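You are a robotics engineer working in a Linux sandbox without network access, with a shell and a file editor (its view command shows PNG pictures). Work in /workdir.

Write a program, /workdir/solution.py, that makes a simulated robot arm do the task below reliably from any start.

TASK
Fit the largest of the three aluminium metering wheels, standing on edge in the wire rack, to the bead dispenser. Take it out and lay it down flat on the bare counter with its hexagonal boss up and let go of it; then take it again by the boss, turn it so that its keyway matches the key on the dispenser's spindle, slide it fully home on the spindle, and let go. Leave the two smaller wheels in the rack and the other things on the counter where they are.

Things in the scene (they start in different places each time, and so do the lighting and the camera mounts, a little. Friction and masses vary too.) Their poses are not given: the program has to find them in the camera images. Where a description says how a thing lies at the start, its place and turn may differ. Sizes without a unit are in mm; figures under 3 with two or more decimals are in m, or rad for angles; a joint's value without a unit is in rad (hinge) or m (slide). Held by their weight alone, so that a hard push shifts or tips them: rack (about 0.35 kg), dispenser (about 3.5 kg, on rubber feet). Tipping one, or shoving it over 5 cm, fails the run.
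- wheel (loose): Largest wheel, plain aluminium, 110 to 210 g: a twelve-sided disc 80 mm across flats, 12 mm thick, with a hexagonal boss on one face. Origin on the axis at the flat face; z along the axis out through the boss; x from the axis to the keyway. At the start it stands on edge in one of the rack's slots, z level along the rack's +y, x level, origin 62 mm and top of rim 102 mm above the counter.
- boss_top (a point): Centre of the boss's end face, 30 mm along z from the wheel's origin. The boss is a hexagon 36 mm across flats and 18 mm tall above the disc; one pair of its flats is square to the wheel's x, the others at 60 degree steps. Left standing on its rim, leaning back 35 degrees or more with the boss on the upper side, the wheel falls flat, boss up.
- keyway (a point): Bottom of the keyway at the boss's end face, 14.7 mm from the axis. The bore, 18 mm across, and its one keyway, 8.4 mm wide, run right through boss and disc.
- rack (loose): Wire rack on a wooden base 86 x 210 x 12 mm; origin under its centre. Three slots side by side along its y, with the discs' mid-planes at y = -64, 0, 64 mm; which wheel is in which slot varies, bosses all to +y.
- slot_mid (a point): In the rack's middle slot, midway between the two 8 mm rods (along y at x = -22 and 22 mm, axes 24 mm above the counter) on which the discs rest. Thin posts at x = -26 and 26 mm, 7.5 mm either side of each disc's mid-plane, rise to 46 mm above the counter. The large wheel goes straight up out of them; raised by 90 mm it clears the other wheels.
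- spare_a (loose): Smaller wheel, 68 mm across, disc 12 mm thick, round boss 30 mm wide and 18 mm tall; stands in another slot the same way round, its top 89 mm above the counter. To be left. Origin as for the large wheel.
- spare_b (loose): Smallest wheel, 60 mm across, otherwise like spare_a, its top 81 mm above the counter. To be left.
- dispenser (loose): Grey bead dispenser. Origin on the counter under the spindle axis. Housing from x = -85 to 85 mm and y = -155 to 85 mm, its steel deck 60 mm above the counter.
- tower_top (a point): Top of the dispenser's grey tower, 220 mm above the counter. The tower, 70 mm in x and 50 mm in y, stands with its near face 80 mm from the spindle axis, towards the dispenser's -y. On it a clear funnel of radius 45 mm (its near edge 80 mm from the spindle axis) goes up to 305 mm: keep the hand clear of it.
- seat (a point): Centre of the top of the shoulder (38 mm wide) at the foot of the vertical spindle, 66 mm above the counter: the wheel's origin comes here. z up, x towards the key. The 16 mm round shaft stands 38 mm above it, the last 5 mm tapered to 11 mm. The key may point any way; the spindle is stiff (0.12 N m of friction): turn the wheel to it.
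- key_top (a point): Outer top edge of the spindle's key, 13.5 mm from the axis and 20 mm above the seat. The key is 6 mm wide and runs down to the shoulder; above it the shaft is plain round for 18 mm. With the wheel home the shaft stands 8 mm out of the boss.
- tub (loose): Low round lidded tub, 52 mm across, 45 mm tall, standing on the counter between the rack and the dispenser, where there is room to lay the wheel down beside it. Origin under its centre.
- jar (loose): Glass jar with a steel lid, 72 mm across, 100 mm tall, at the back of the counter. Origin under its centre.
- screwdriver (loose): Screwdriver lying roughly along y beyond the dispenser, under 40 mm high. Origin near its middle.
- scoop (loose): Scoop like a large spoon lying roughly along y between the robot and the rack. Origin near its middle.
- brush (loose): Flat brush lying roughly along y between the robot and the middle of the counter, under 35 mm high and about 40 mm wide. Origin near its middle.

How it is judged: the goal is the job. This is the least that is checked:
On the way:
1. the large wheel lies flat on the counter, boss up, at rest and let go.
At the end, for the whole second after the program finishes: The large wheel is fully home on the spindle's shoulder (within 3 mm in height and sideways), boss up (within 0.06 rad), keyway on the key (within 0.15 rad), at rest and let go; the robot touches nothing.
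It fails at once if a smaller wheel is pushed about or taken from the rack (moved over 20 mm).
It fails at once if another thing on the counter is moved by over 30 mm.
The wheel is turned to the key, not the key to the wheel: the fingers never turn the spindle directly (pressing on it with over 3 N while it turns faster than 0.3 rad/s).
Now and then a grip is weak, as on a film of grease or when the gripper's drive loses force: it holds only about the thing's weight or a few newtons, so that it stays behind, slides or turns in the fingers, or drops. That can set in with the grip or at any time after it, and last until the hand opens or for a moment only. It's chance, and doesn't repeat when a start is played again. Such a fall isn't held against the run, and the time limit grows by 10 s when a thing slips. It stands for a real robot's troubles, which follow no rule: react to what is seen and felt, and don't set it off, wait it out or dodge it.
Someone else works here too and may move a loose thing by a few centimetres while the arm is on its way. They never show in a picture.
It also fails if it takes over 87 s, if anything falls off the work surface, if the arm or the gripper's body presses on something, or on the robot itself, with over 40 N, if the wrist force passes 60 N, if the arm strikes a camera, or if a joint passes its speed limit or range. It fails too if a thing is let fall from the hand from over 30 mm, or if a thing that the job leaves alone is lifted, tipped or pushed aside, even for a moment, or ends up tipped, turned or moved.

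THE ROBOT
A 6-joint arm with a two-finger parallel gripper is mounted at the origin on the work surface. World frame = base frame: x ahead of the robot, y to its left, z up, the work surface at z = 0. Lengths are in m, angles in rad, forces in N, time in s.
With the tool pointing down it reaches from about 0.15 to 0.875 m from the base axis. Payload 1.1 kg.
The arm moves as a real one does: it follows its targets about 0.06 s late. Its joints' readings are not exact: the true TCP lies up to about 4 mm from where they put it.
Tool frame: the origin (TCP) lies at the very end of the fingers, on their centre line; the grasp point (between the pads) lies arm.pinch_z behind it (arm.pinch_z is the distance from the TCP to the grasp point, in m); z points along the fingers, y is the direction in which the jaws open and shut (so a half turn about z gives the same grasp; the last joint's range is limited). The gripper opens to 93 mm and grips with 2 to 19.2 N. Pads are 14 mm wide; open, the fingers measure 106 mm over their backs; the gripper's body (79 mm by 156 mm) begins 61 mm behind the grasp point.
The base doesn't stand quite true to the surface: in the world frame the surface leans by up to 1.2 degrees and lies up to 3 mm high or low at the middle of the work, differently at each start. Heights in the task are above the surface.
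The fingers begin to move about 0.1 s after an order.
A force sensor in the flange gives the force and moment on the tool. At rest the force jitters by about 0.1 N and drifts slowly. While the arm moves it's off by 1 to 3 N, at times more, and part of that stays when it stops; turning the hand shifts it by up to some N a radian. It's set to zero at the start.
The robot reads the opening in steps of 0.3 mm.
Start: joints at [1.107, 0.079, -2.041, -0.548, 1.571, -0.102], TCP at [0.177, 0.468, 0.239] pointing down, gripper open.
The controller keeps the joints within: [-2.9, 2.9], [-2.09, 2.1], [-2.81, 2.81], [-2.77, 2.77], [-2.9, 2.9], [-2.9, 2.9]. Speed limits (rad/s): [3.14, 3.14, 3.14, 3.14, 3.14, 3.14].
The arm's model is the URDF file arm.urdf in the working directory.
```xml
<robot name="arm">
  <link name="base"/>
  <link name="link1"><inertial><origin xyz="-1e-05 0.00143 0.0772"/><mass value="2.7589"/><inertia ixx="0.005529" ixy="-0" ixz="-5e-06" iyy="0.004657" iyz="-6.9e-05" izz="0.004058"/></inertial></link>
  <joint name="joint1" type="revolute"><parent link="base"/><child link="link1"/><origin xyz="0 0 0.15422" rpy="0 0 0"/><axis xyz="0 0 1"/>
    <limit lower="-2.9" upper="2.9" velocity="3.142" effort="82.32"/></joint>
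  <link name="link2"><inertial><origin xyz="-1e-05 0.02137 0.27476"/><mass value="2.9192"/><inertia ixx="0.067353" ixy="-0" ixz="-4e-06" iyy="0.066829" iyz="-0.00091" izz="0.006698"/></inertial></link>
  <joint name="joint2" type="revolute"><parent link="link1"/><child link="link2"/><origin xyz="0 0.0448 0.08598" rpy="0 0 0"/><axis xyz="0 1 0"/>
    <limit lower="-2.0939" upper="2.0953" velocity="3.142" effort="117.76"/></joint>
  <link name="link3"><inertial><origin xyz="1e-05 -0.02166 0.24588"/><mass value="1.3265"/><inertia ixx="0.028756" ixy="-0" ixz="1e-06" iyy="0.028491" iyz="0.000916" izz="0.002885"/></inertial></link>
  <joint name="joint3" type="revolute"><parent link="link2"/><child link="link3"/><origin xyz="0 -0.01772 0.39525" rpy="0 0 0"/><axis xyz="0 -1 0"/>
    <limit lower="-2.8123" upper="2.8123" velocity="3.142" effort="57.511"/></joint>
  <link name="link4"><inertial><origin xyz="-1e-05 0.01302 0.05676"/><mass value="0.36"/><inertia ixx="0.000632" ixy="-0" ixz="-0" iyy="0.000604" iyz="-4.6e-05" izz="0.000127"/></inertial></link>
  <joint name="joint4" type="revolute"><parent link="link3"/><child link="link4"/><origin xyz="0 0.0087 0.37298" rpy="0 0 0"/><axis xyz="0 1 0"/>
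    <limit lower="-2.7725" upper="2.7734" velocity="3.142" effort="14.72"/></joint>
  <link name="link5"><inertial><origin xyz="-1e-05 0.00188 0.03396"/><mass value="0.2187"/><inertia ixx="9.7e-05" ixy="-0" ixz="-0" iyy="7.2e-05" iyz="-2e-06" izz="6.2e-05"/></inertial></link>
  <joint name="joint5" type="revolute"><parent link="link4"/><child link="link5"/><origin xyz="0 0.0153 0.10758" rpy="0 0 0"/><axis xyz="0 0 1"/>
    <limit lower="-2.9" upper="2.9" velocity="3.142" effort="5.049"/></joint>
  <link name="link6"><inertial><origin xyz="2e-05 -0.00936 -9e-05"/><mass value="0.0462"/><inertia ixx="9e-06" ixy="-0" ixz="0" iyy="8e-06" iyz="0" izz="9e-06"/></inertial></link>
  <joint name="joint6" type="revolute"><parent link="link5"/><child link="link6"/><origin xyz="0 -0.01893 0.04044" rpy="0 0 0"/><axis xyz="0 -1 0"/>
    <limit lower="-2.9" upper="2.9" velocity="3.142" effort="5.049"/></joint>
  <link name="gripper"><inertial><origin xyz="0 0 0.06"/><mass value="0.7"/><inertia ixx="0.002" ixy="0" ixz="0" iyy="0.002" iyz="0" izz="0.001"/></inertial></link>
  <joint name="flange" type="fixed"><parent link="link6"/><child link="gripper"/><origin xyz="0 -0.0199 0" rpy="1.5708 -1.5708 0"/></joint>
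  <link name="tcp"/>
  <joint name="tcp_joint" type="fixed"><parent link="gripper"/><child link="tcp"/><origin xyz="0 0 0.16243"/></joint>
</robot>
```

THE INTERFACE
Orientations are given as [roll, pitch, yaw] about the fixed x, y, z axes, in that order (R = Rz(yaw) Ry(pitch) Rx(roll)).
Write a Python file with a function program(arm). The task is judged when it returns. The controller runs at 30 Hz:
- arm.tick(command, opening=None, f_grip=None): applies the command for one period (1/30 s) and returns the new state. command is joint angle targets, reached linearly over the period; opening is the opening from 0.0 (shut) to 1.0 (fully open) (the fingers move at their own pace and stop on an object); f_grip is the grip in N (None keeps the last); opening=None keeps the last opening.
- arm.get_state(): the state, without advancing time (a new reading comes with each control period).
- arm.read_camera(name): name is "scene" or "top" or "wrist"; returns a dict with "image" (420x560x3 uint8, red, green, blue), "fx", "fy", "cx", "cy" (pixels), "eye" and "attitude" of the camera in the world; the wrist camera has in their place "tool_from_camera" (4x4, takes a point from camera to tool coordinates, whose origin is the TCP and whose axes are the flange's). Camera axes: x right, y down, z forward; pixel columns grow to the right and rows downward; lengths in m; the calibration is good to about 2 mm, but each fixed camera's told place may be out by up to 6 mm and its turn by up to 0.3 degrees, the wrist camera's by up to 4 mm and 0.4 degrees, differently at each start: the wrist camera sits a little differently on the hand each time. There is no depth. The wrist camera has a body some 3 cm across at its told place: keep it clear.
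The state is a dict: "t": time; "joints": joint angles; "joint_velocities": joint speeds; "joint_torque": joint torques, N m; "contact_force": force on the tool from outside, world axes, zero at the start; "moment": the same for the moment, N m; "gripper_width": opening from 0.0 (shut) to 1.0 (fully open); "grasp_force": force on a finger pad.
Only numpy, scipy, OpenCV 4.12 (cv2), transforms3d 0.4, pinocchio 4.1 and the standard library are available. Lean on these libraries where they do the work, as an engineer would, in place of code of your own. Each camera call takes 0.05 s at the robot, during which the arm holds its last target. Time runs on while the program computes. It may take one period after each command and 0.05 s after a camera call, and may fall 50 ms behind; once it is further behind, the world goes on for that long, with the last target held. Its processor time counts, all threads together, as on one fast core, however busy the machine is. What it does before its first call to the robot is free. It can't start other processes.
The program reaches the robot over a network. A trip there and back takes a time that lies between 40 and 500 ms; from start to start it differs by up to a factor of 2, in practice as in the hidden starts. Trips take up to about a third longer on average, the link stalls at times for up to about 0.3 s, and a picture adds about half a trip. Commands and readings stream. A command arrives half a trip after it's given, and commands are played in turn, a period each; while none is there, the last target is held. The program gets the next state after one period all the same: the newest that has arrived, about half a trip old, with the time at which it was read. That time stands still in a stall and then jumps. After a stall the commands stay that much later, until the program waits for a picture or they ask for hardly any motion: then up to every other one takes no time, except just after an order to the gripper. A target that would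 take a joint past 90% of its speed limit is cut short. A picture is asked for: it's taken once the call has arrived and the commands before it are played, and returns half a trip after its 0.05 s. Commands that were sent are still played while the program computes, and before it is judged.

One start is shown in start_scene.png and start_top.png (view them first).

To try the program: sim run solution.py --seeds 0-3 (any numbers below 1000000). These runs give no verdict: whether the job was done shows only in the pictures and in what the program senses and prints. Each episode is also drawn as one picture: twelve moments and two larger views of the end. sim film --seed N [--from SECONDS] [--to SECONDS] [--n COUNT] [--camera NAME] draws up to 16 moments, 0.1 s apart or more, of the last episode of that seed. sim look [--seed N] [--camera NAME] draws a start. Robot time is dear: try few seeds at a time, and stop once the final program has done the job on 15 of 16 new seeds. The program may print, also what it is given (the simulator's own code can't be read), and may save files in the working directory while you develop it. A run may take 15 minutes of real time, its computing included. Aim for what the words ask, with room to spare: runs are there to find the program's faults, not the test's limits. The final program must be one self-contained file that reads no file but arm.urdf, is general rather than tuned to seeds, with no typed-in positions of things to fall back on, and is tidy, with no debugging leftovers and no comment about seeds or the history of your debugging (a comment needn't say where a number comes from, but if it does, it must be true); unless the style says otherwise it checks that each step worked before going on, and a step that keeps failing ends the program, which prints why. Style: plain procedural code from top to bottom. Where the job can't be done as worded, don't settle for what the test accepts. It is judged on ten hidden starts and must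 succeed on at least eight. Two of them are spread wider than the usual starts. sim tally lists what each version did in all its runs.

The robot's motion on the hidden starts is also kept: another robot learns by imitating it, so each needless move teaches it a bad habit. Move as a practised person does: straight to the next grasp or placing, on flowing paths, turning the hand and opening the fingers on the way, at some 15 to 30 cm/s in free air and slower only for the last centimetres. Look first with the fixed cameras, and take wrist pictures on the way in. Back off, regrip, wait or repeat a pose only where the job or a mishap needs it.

View /workdir/start_scene.png

View /workdir/start_top.png

```bash
cd /workdir; ls -la; sim --help; sim run --help; sim look --help; sim film --help; nproc; cat arm.urdf | head -50
```

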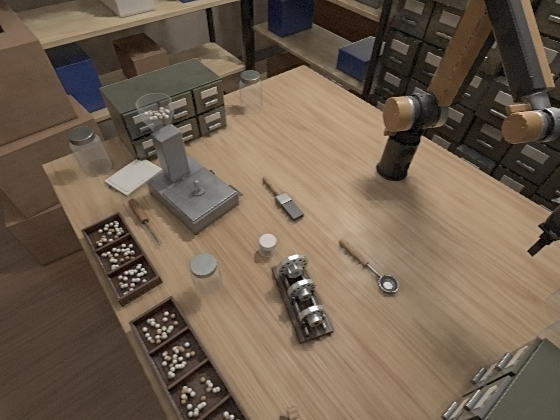

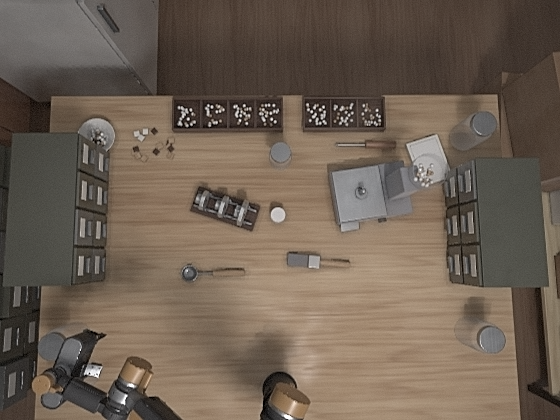

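```text
total 712
drwxr-xr-x  3 agent agent   4096 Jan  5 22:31 .
drwxr-xr-x 23 root  root    4096 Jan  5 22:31 ..
-rw-r--r--  1 agent agent   3030 Jan  1  1970 arm.urdf
drwxr-xr-x  2 agent agent   4096 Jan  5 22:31 pics
-rw-r--r--  1 agent agent 366094 Jan  1  1970 start_scene.png
-rw-r--r--  1 agent agent 342879 Jan  1  1970 start_top.png
usage: sim [-h] {run,look,film,tally} ...

positional arguments:
  {run,look,film,tally}

options:
  -h, --help            show this help message and exit
usage: sim run [-h] [--seeds SEEDS] [--film] program

positional arguments:
  program

options:
  -h, --help     show this help message and exit
  --seeds SEEDS
  --film
usage: sim look [-h] [--seed SEED] [--camera CAMERA]

options:
  -h, --help       show this help message and exit
  --seed SEED
  --camera CAMERA
usage: sim film [-h] [--seed SEED] [--from START] [--to STOP] [--n N]
                [--camera CAMERA]

options:
  -h, --help       show this help message and exit
  --seed SEED
  --from START
  --to STOP
  --n N
  --camera CAMERA
4
<robot name="arm">
  <link name="base"/>
  <link name="link1"><inertial><origin xyz="-1e-05 0.00143 0.0772"/><mass value="2.7589"/><inertia ixx="0.005529" ixy="-0" ixz="-5e-06" iyy="0.004657" iyz="-6.9e-05" izz="0.004058"/></inertial></link>
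  <joint name="joint1" type="revolute"><parent link="base"/><child link="link1"/><origin xyz="0 0 0.15422" rpy="0 0 0"/><axis xyz="0 0 1"/>
    <limit lower="-2.9" upper="2.9" velocity="3.142" effort="82.32"/></joint>
  <link name="link2"><inertial><origin xyz="-1e-05 0.02137 0.27476"/><mass value="2.9192"/><inertia ixx="0.067353" ixy="-0" ixz="-4e-06" iyy="0.066829" iyz="-0.00091" izz="0.006698"/></inertial></link>
  <joint name="joint2" type="revolute"><parent link="link1"/><child link="link2"/><origin xyz="0 0.0448 0.08598" rpy="0 0 0"/><axis xyz="0 1 0"/>
    <limit lower="-2.0939" upper="2.0953" velocity="3.142" effort="117.76"/></joint>
  <link name="link3"><inertial><origin xyz="1e-05 -0.02166 0.24588"/><mass value="1.3265"/><inertia ixx="0.028756" ixy="-0" ixz="1e-06" iyy="0.028491" iyz="0.000916" izz="0.002885"/></inertial></link>
  <joint name="joint3" type="revolute"><parent link="link2"/><child link="link3"/><origin xyz="0 -0.01772 0.39525" rpy="0 0 0"/><axis xyz="0 -1 0"/>
    <limit lower="-2.8123" upper="2.8123" velocity="3.142" effort="57.511"/></joint>
  <link name="link4"><inertial><origin xyz="-1e-05 0.01302 0.05676"/><mass value="0.36"/><inertia ixx="0.000632" ixy="-0" ixz="-0" iyy="0.000604" iyz="-4.6e-05" izz="0.000127"/></inertial></link>
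  <joint name="joint4" type="revolute"><parent link="link3"/><child link="link4"/><origin xyz="0 0.0087 0.37298" rpy="0 0 0"/><axis xyz="0 1 0"/>
    <limit lower="-2.7725" upper="2.7734" velocity="3.142" effort="14.72"/></joint>
  <link name="link5"><inertial><origin xyz="-1e-05 0.00188 0.03396"/><mass value="0.2187"/><inertia ixx="9.7e-05" ixy="-0" ixz="-0" iyy="7.2e-05" iyz="-2e-06" izz="6.2e-05"/></inertial></link>
  <joint name="joint5" type="revolute"><parent link="link4"/><child link="link5"/><origin xyz="0 0.0153 0.10758" rpy="0 0 0"/><axis xyz="0 0 1"/>
    <limit lower="-2.9" upper="2.9" velocity="3.142" effort="5.049"/></joint>
  <link name="link6"><inertial><origin xyz="2e-05 -0.00936 -9e-05"/><mass value="0.0462"/><inertia ixx="9e-06" ixy="-0" ixz="0" iyy="8e-06" iyz="0" izz="9e-06"/></inertial></link>
  <joint name="joint6" type="revolute"><parent link="link5"/><child link="link6"/><origin xyz="0 -0.01893 0.04044" rpy="0 0 0"/><axis xyz="0 -1 0"/>
    <limit lower="-2.9" upper="2.9" velocity="3.142" effort="5.049"/></joint>
  <link name="gripper"><inertial><origin xyz="0 0 0.06"/><mass value="0.7"/><inertia ixx="0.002" ixy="0" ixz="0" iyy="0.002" iyz="0" izz="0.001"/></inertial></link>
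  <joint name="flange" type="fixed"><parent link="link6"/><child link="gripper"/><origin xyz="0 -0.0199 0" rpy="1.5708 -1.5708 0"/></joint>
  <link name="tcp"/>
  <joint name="tcp_joint" type="fixed"><parent link="gripper"/><child link="tcp"/><origin xyz="0 0 0.16243"/></joint>
</robot>
```

```bash
cd /workdir; mkdir -p d; cat > probe.py <<'E'
import numpy as np, pickle, time
def program(arm):
    s=arm.get_state(); print(s, arm.pinch_z, [a for a in dir(arm) if not a.startswith('_')])
    out={'s':s}
    for n in ['scene','top','wrist']:
        c=arm.read_camera(n); out[n]=c
        print(n,{k:v for k,v in c.items() if k!='image'}, arm.get_state()['t'])
    pickle.dump(out,open('d/p_%d.pkl'%int(abs(out['top']['eye'][0])*1e6),'wb'))
E
sim run probe.py --seeds 0-1; ls d pics; sim look --seed 2 --camera top; sim look --seed 2 --camera wrist
```

```text
seed 0: ran (2.03 s)
  peaks (forces smoothed over 0.04 s; joint_speed as a share of its limit): {'wrist_N': 0.05, 'joint_speed': 0.0}
  printed:
    {'t': 0.0, 'joints': array([ 1.1066964 ,  0.07886672, -2.04168039, -0.54762772,  1.57080442,
           -0.10231441]), 'joint_velocities': array([ 6.79792205e-04, -3.53979348e-03, -9.31951509e-04,  3.76083796e-04,
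           -6.24966214e-04,  4.11664527e-05]), 'joint_torque': array([-2.01287535e-02, -1.24975486e+01,  8.46266693e+00, -1.66490564e+00,
           -5.89194863e-03,  4.99234440e-03]), 'contact_force': array([0., 0., 0.]), 'moment': array([-5.02848852e-05, -7.07524400e-04,  4.27988868e-04]), 'grasp_force': 0.0, 'gripper_width': 1.0003221649484537} 0.0115 ['PlanningError', 'get_state', 'pinch_z', 'read_camera', 'tick']
    scene {'fx': 337.1110343689825, 'fy': 337.1110343689825, 'cx': 275.0640667315634, 'cy': 209.45719441517306, 'eye': array([0.82969111, 0.41188165, 0.81017471]), 'attitude': array([-2.47795566, -0.01494832,  2.50794866])} 0.1833
    top {'fx': 397.65226327444685, 'fy': 397.65226327444685, 'cx': 282.36706499500536, 'cy': 212.99299359042965, 'eye': array([ 0.40265856, -0.02898981,  1.28279798]), 'attitude': array([-3.03328233,  0.00908306, -1.57813925])} 0.4333
    wrist {'fx': 451.06411803618556, 'fy': 451.06411803618556, 'cx': 288.0262904832809, 'cy': 210.97902717411387, 'tool_from_camera': array([[-7.59016866e-04, -9.68007903e-01, -2.50918560e-01,
             6.42033441e-02],
           [ 9.99999481e-01, -5.64359516e-04, -8.47733230e-04,
             1.75242482e-02],
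           [ 6.79004189e-04, -2.50919074e-01,  9.68007829e-01,
            -1.42275696e-01],
           [ 0.00000000e+00,  0.00000000e+00,  0.00000000e+00,
             1.00000000e+00]])} 0.675
seed 1: ran (2.11 s)
  peaks (forces smoothed over 0.04 s; joint_speed as a share of its limit): {'wrist_N': 0.03, 'joint_speed': 0.0}
  printed:
    {'t': 0.0, 'joints': array([ 1.10671155,  0.07924924, -2.04053746, -0.54762277,  1.57081266,
           -0.10229671]), 'joint_velocities': array([-0.00011135,  0.00023597, -0.00034675,  0.00151021,  0.00067487,
            0.00074245]), 'joint_torque': array([-1.55100592e-01, -9.76684729e+00,  9.58477490e+00, -1.67645100e+00,
            2.35280870e-03,  1.15463659e-02]), 'contact_force': array([0., 0., 0.]), 'moment': array([0.00820061, 0.00546676, 0.00309008]), 'grasp_force': 0.0, 'gripper_width': 1.0003221649484537} 0.0115 ['PlanningError', 'get_state', 'pinch_z', 'read_camera', 'tick']
    scene {'fx': 337.1110343689825, 'fy': 337.1110343689825, 'cx': 275.0640667315634, 'cy': 209.45719441517306, 'eye': array([0.84480019, 0.40029373, 0.75864201]), 'attitude': array([-2.45599584, -0.01757514,  2.46615234])} 0.2083
    top {'fx': 397.65226327444685, 'fy': 397.65226327444685, 'cx': 282.36706499500536, 'cy': 212.99299359042965, 'eye': array([ 0.40628475, -0.00270853,  1.30321555]), 'attitude': array([-3.04006618e+00,  1.63084526e-03, -1.59089887e+00])} 0.4667
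    wrist {'fx': 451.06411803618556, 'fy': 451.06411803618556, 'cx': 288.0262904832809, 'cy': 210.97902717411387, 'tool_from_camera': array([[-7.59016866e-04, -9.68007903e-01, -2.50918560e-01,
             6.42034122e-02],
           [ 9.99999481e-01, -5.64359516e-04, -8.47733230e-04,
             1.75236199e-02],
           [ 6.79004189e-04, -2.50919074e-01,  9.68007829e-01,
            -1.42276848e-01],
           [ 0.00000000e+00,  0.00000000e+00,  0.00000000e+00,
             1.00000000e+00]])} 0.7333
2 run
d:
p_402658.pkl
p_406284.pkl

pics:
picture: /workdir/pics/look_1.png
picture: /workdir/pics/look_2.png
```

```bash
cd /workdir; for s in 3 4 5 6 7 8 9 10; do sim look --seed $s --camera top; done; python3 -c "
import cv2,numpy as np
ims=[cv2.imread('pics/look_%d.png'%i) for i in [1,3,4,5,6,7,8,9,10]]
print(ims[0].shape)
cv2.imwrite('d/m.png',np.vstack([np.hstack(ims[i:i+3]) for i in (0,3,6)]))"; ls pics
```

View /workdir/pics/look_2.png

View /workdir/d/m.png

```text
picture: /workdir/pics/look_3.png
picture: /workdir/pics/look_4.png
picture: /workdir/pics/look_5.png
picture: /workdir/pics/look_6.png
picture: /workdir/pics/look_7.png
picture: /workdir/pics/look_8.png
picture: /workdir/pics/look_9.png
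picture: /workdir/pics/look_10.png
(420, 560, 3)
look_1.png
look_10.png
look_2.png
look_3.png
look_4.png
look_5.png
look_6.png
look_7.png
look_8.png
look_9.png
```

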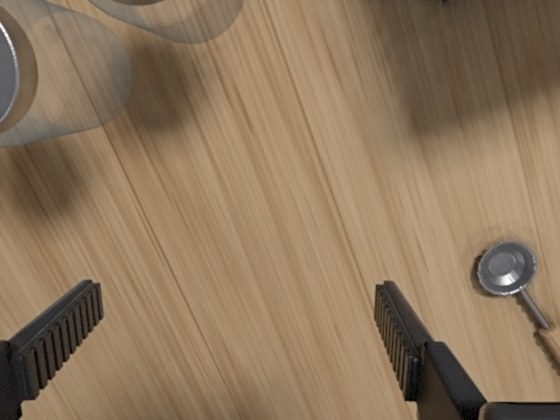

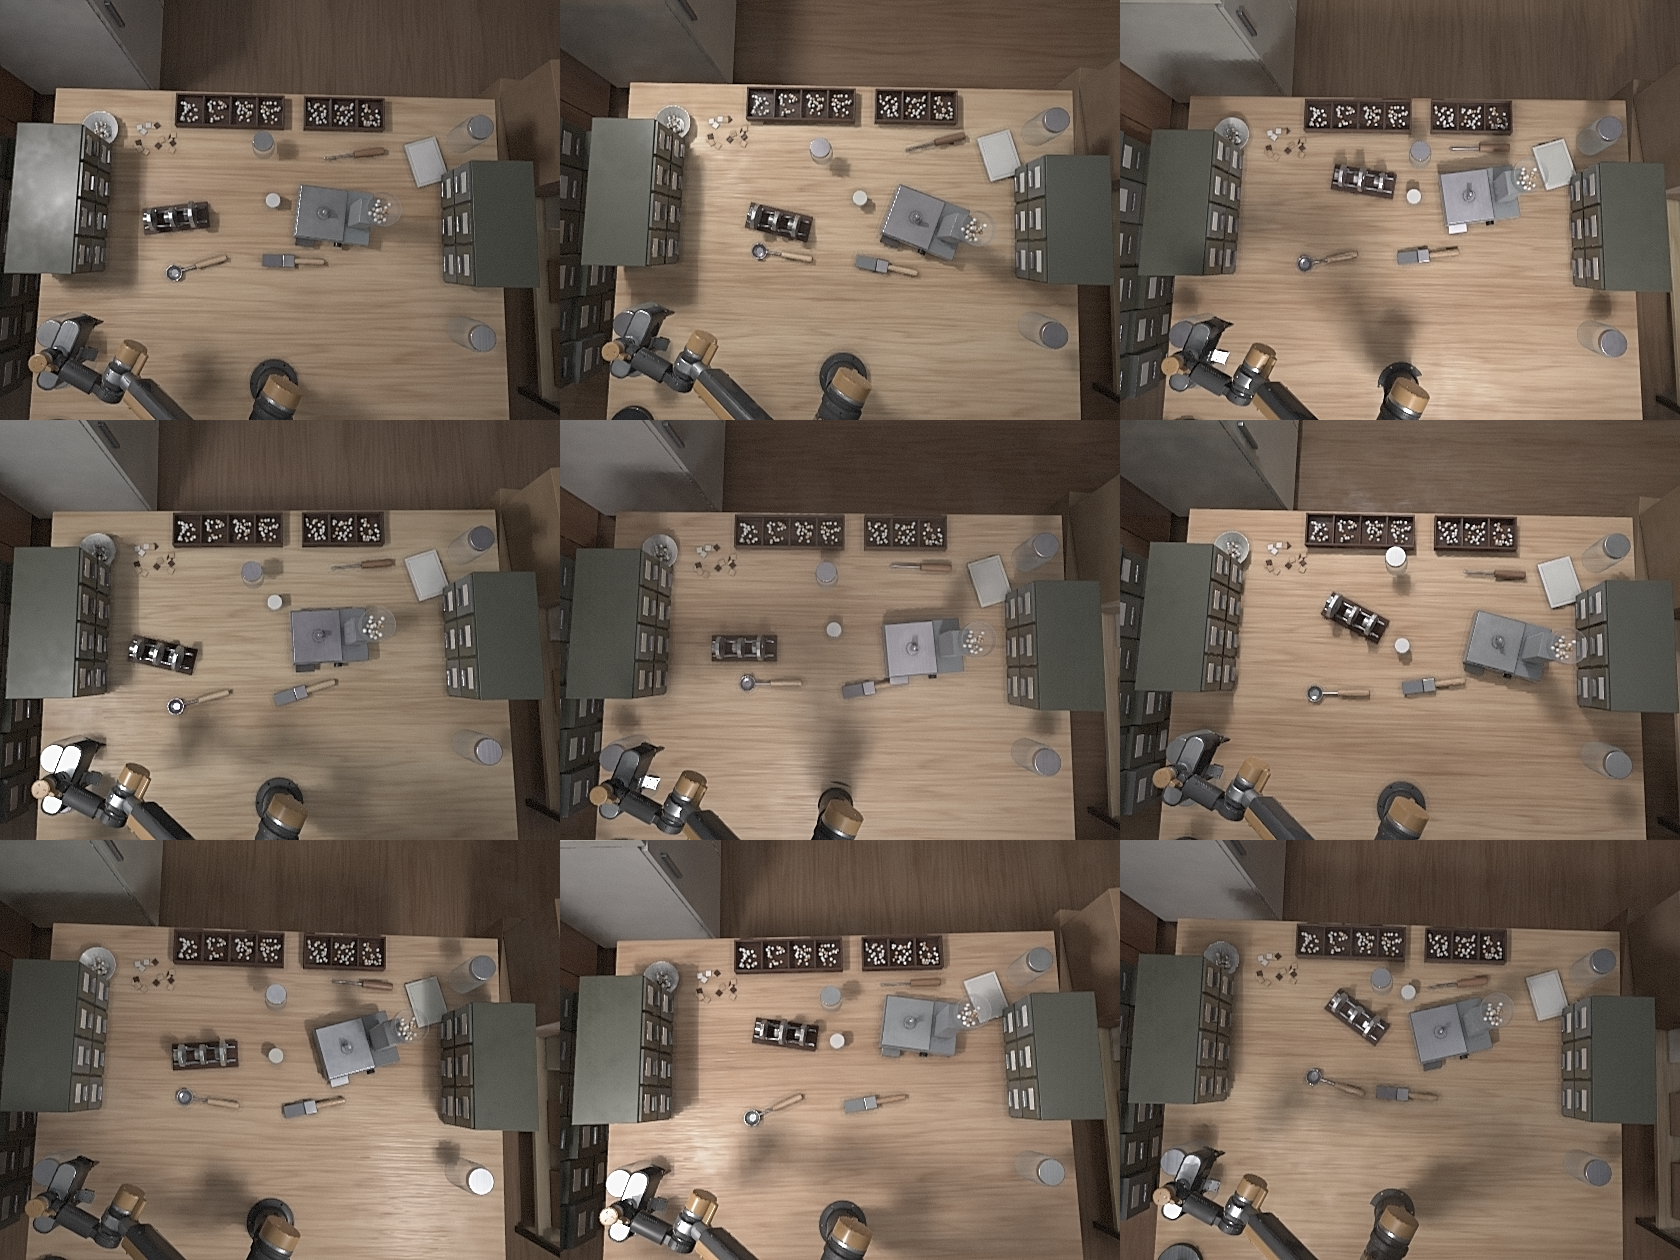

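```bash
cd /workdir; python3 -c "
import cv2,numpy as np,pickle
p=pickle.load(open('d/p_402658.pkl','rb'))
def z(im,x,y,r=50): return cv2.resize(im[y-r:y+r,x-r:x+r],None,fx=4,fy=4,interpolation=cv2.INTER_CUBIC)
t=p['top']['image'][...,::-1];s=p['scene']['image'][...,::-1]
L=lambda i:cv2.imread('pics/look_%d.png'%i)
a=[z(t,225,208),z(t,370,192),z(s,303,298),z(s,195,188),z(L(1),176,217),z(L(3),220,221),z(L(4),244,181),z(L(5),163,234),z(L(7),235,197),z(L(10),237,177),z(L(3),360,218),z(L(7),380,222)]
cv2.imwrite('d/m.png',np.vstack([np.hstack(a[i:i+4]) for i in (0,4,8)]))"
```

View /workdir/d/m.png

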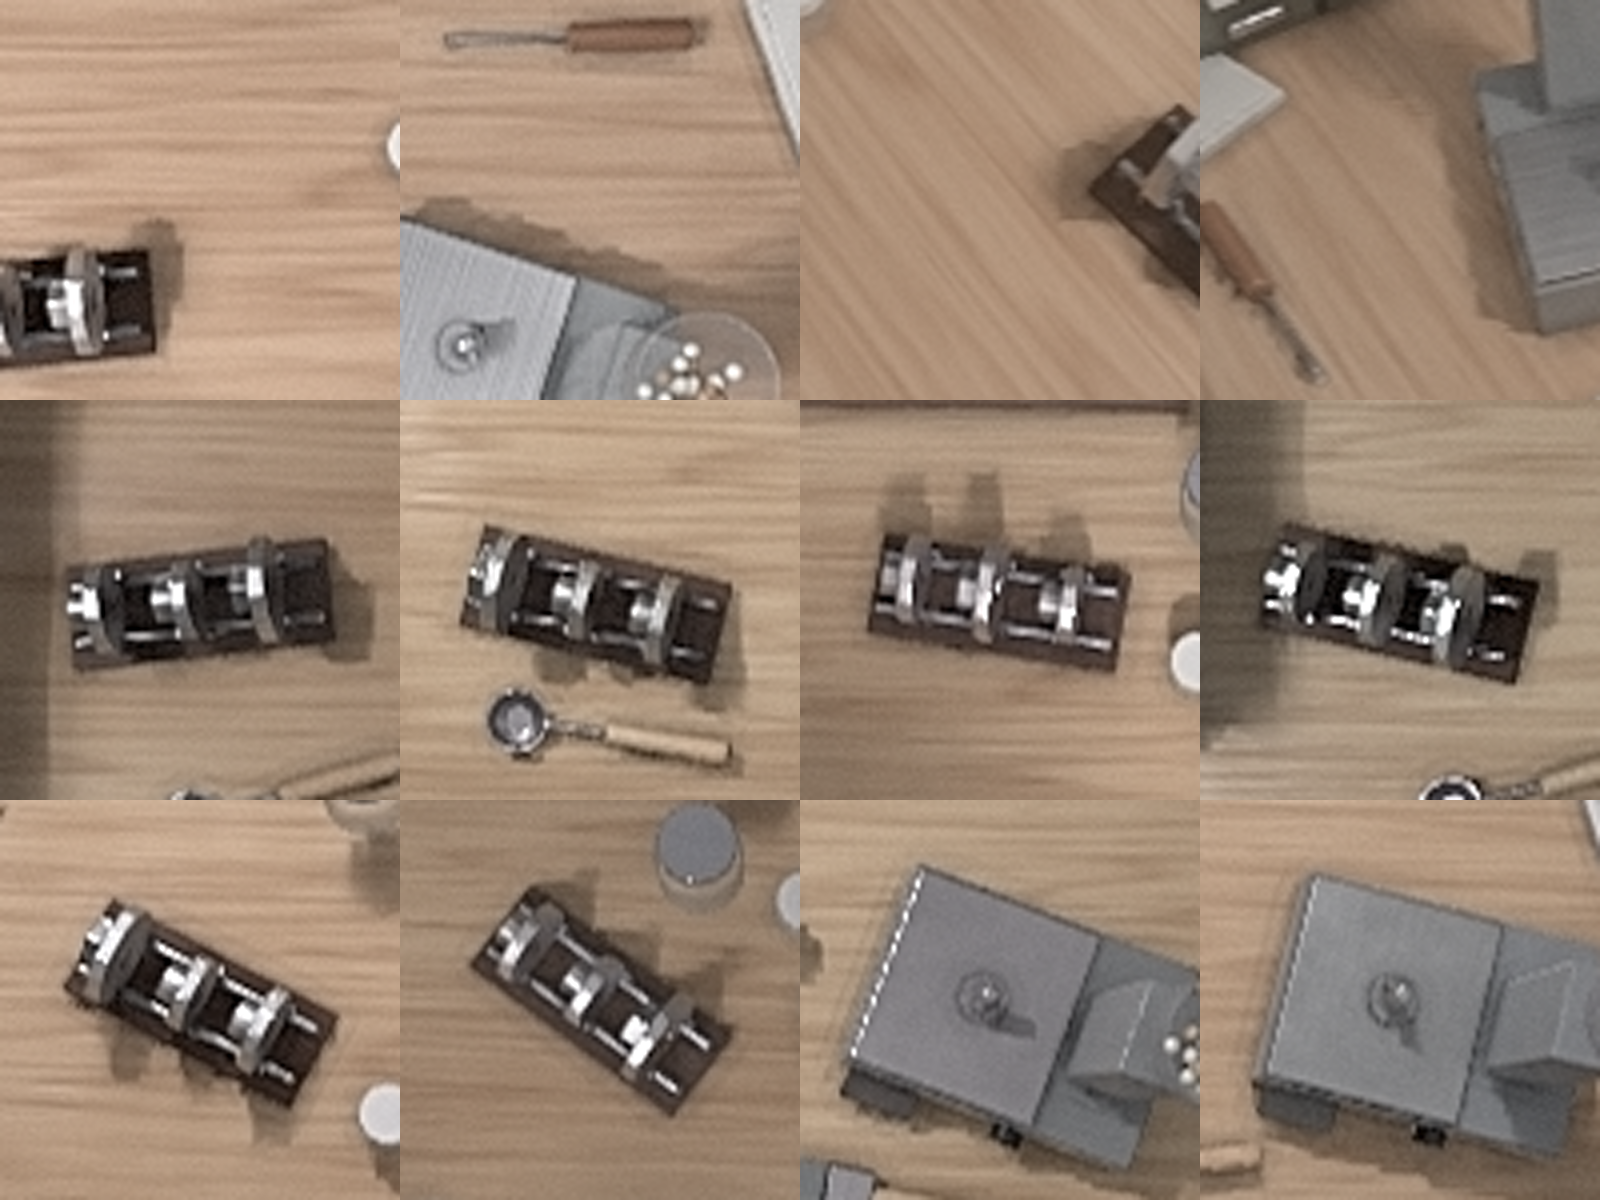

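```bash
cd /workdir; python3 -c "
import cv2,numpy as np,pickle
o=[]
for i in [1,3,5,6,7,8,9,10]:
    im=cv2.imread('pics/look_%d.png'%i)[80:380,60:500]; f=cv2.GaussianBlur(im.astype(np.float32),(0,0),0.6)
    w=(f[...,2]-f[...,0])/(f[...,2]+1); g=(f[...,1]-f[...,0])/(f[...,2]+10)
    o.append(np.hstack([np.clip(w*500,0,255),np.clip(g*1000,0,255)]))
cv2.imwrite('d/m.png',np.vstack([np.hstack(o[i:i+2]) for i in (0,2,4,6)]))"
```

View /workdir/d/m.png

```text
[ WARN:0@0.074] global loadsave.cpp:1063 imwrite_ Unsupported depth image for selected encoder is fallbacked to CV_8U.
```

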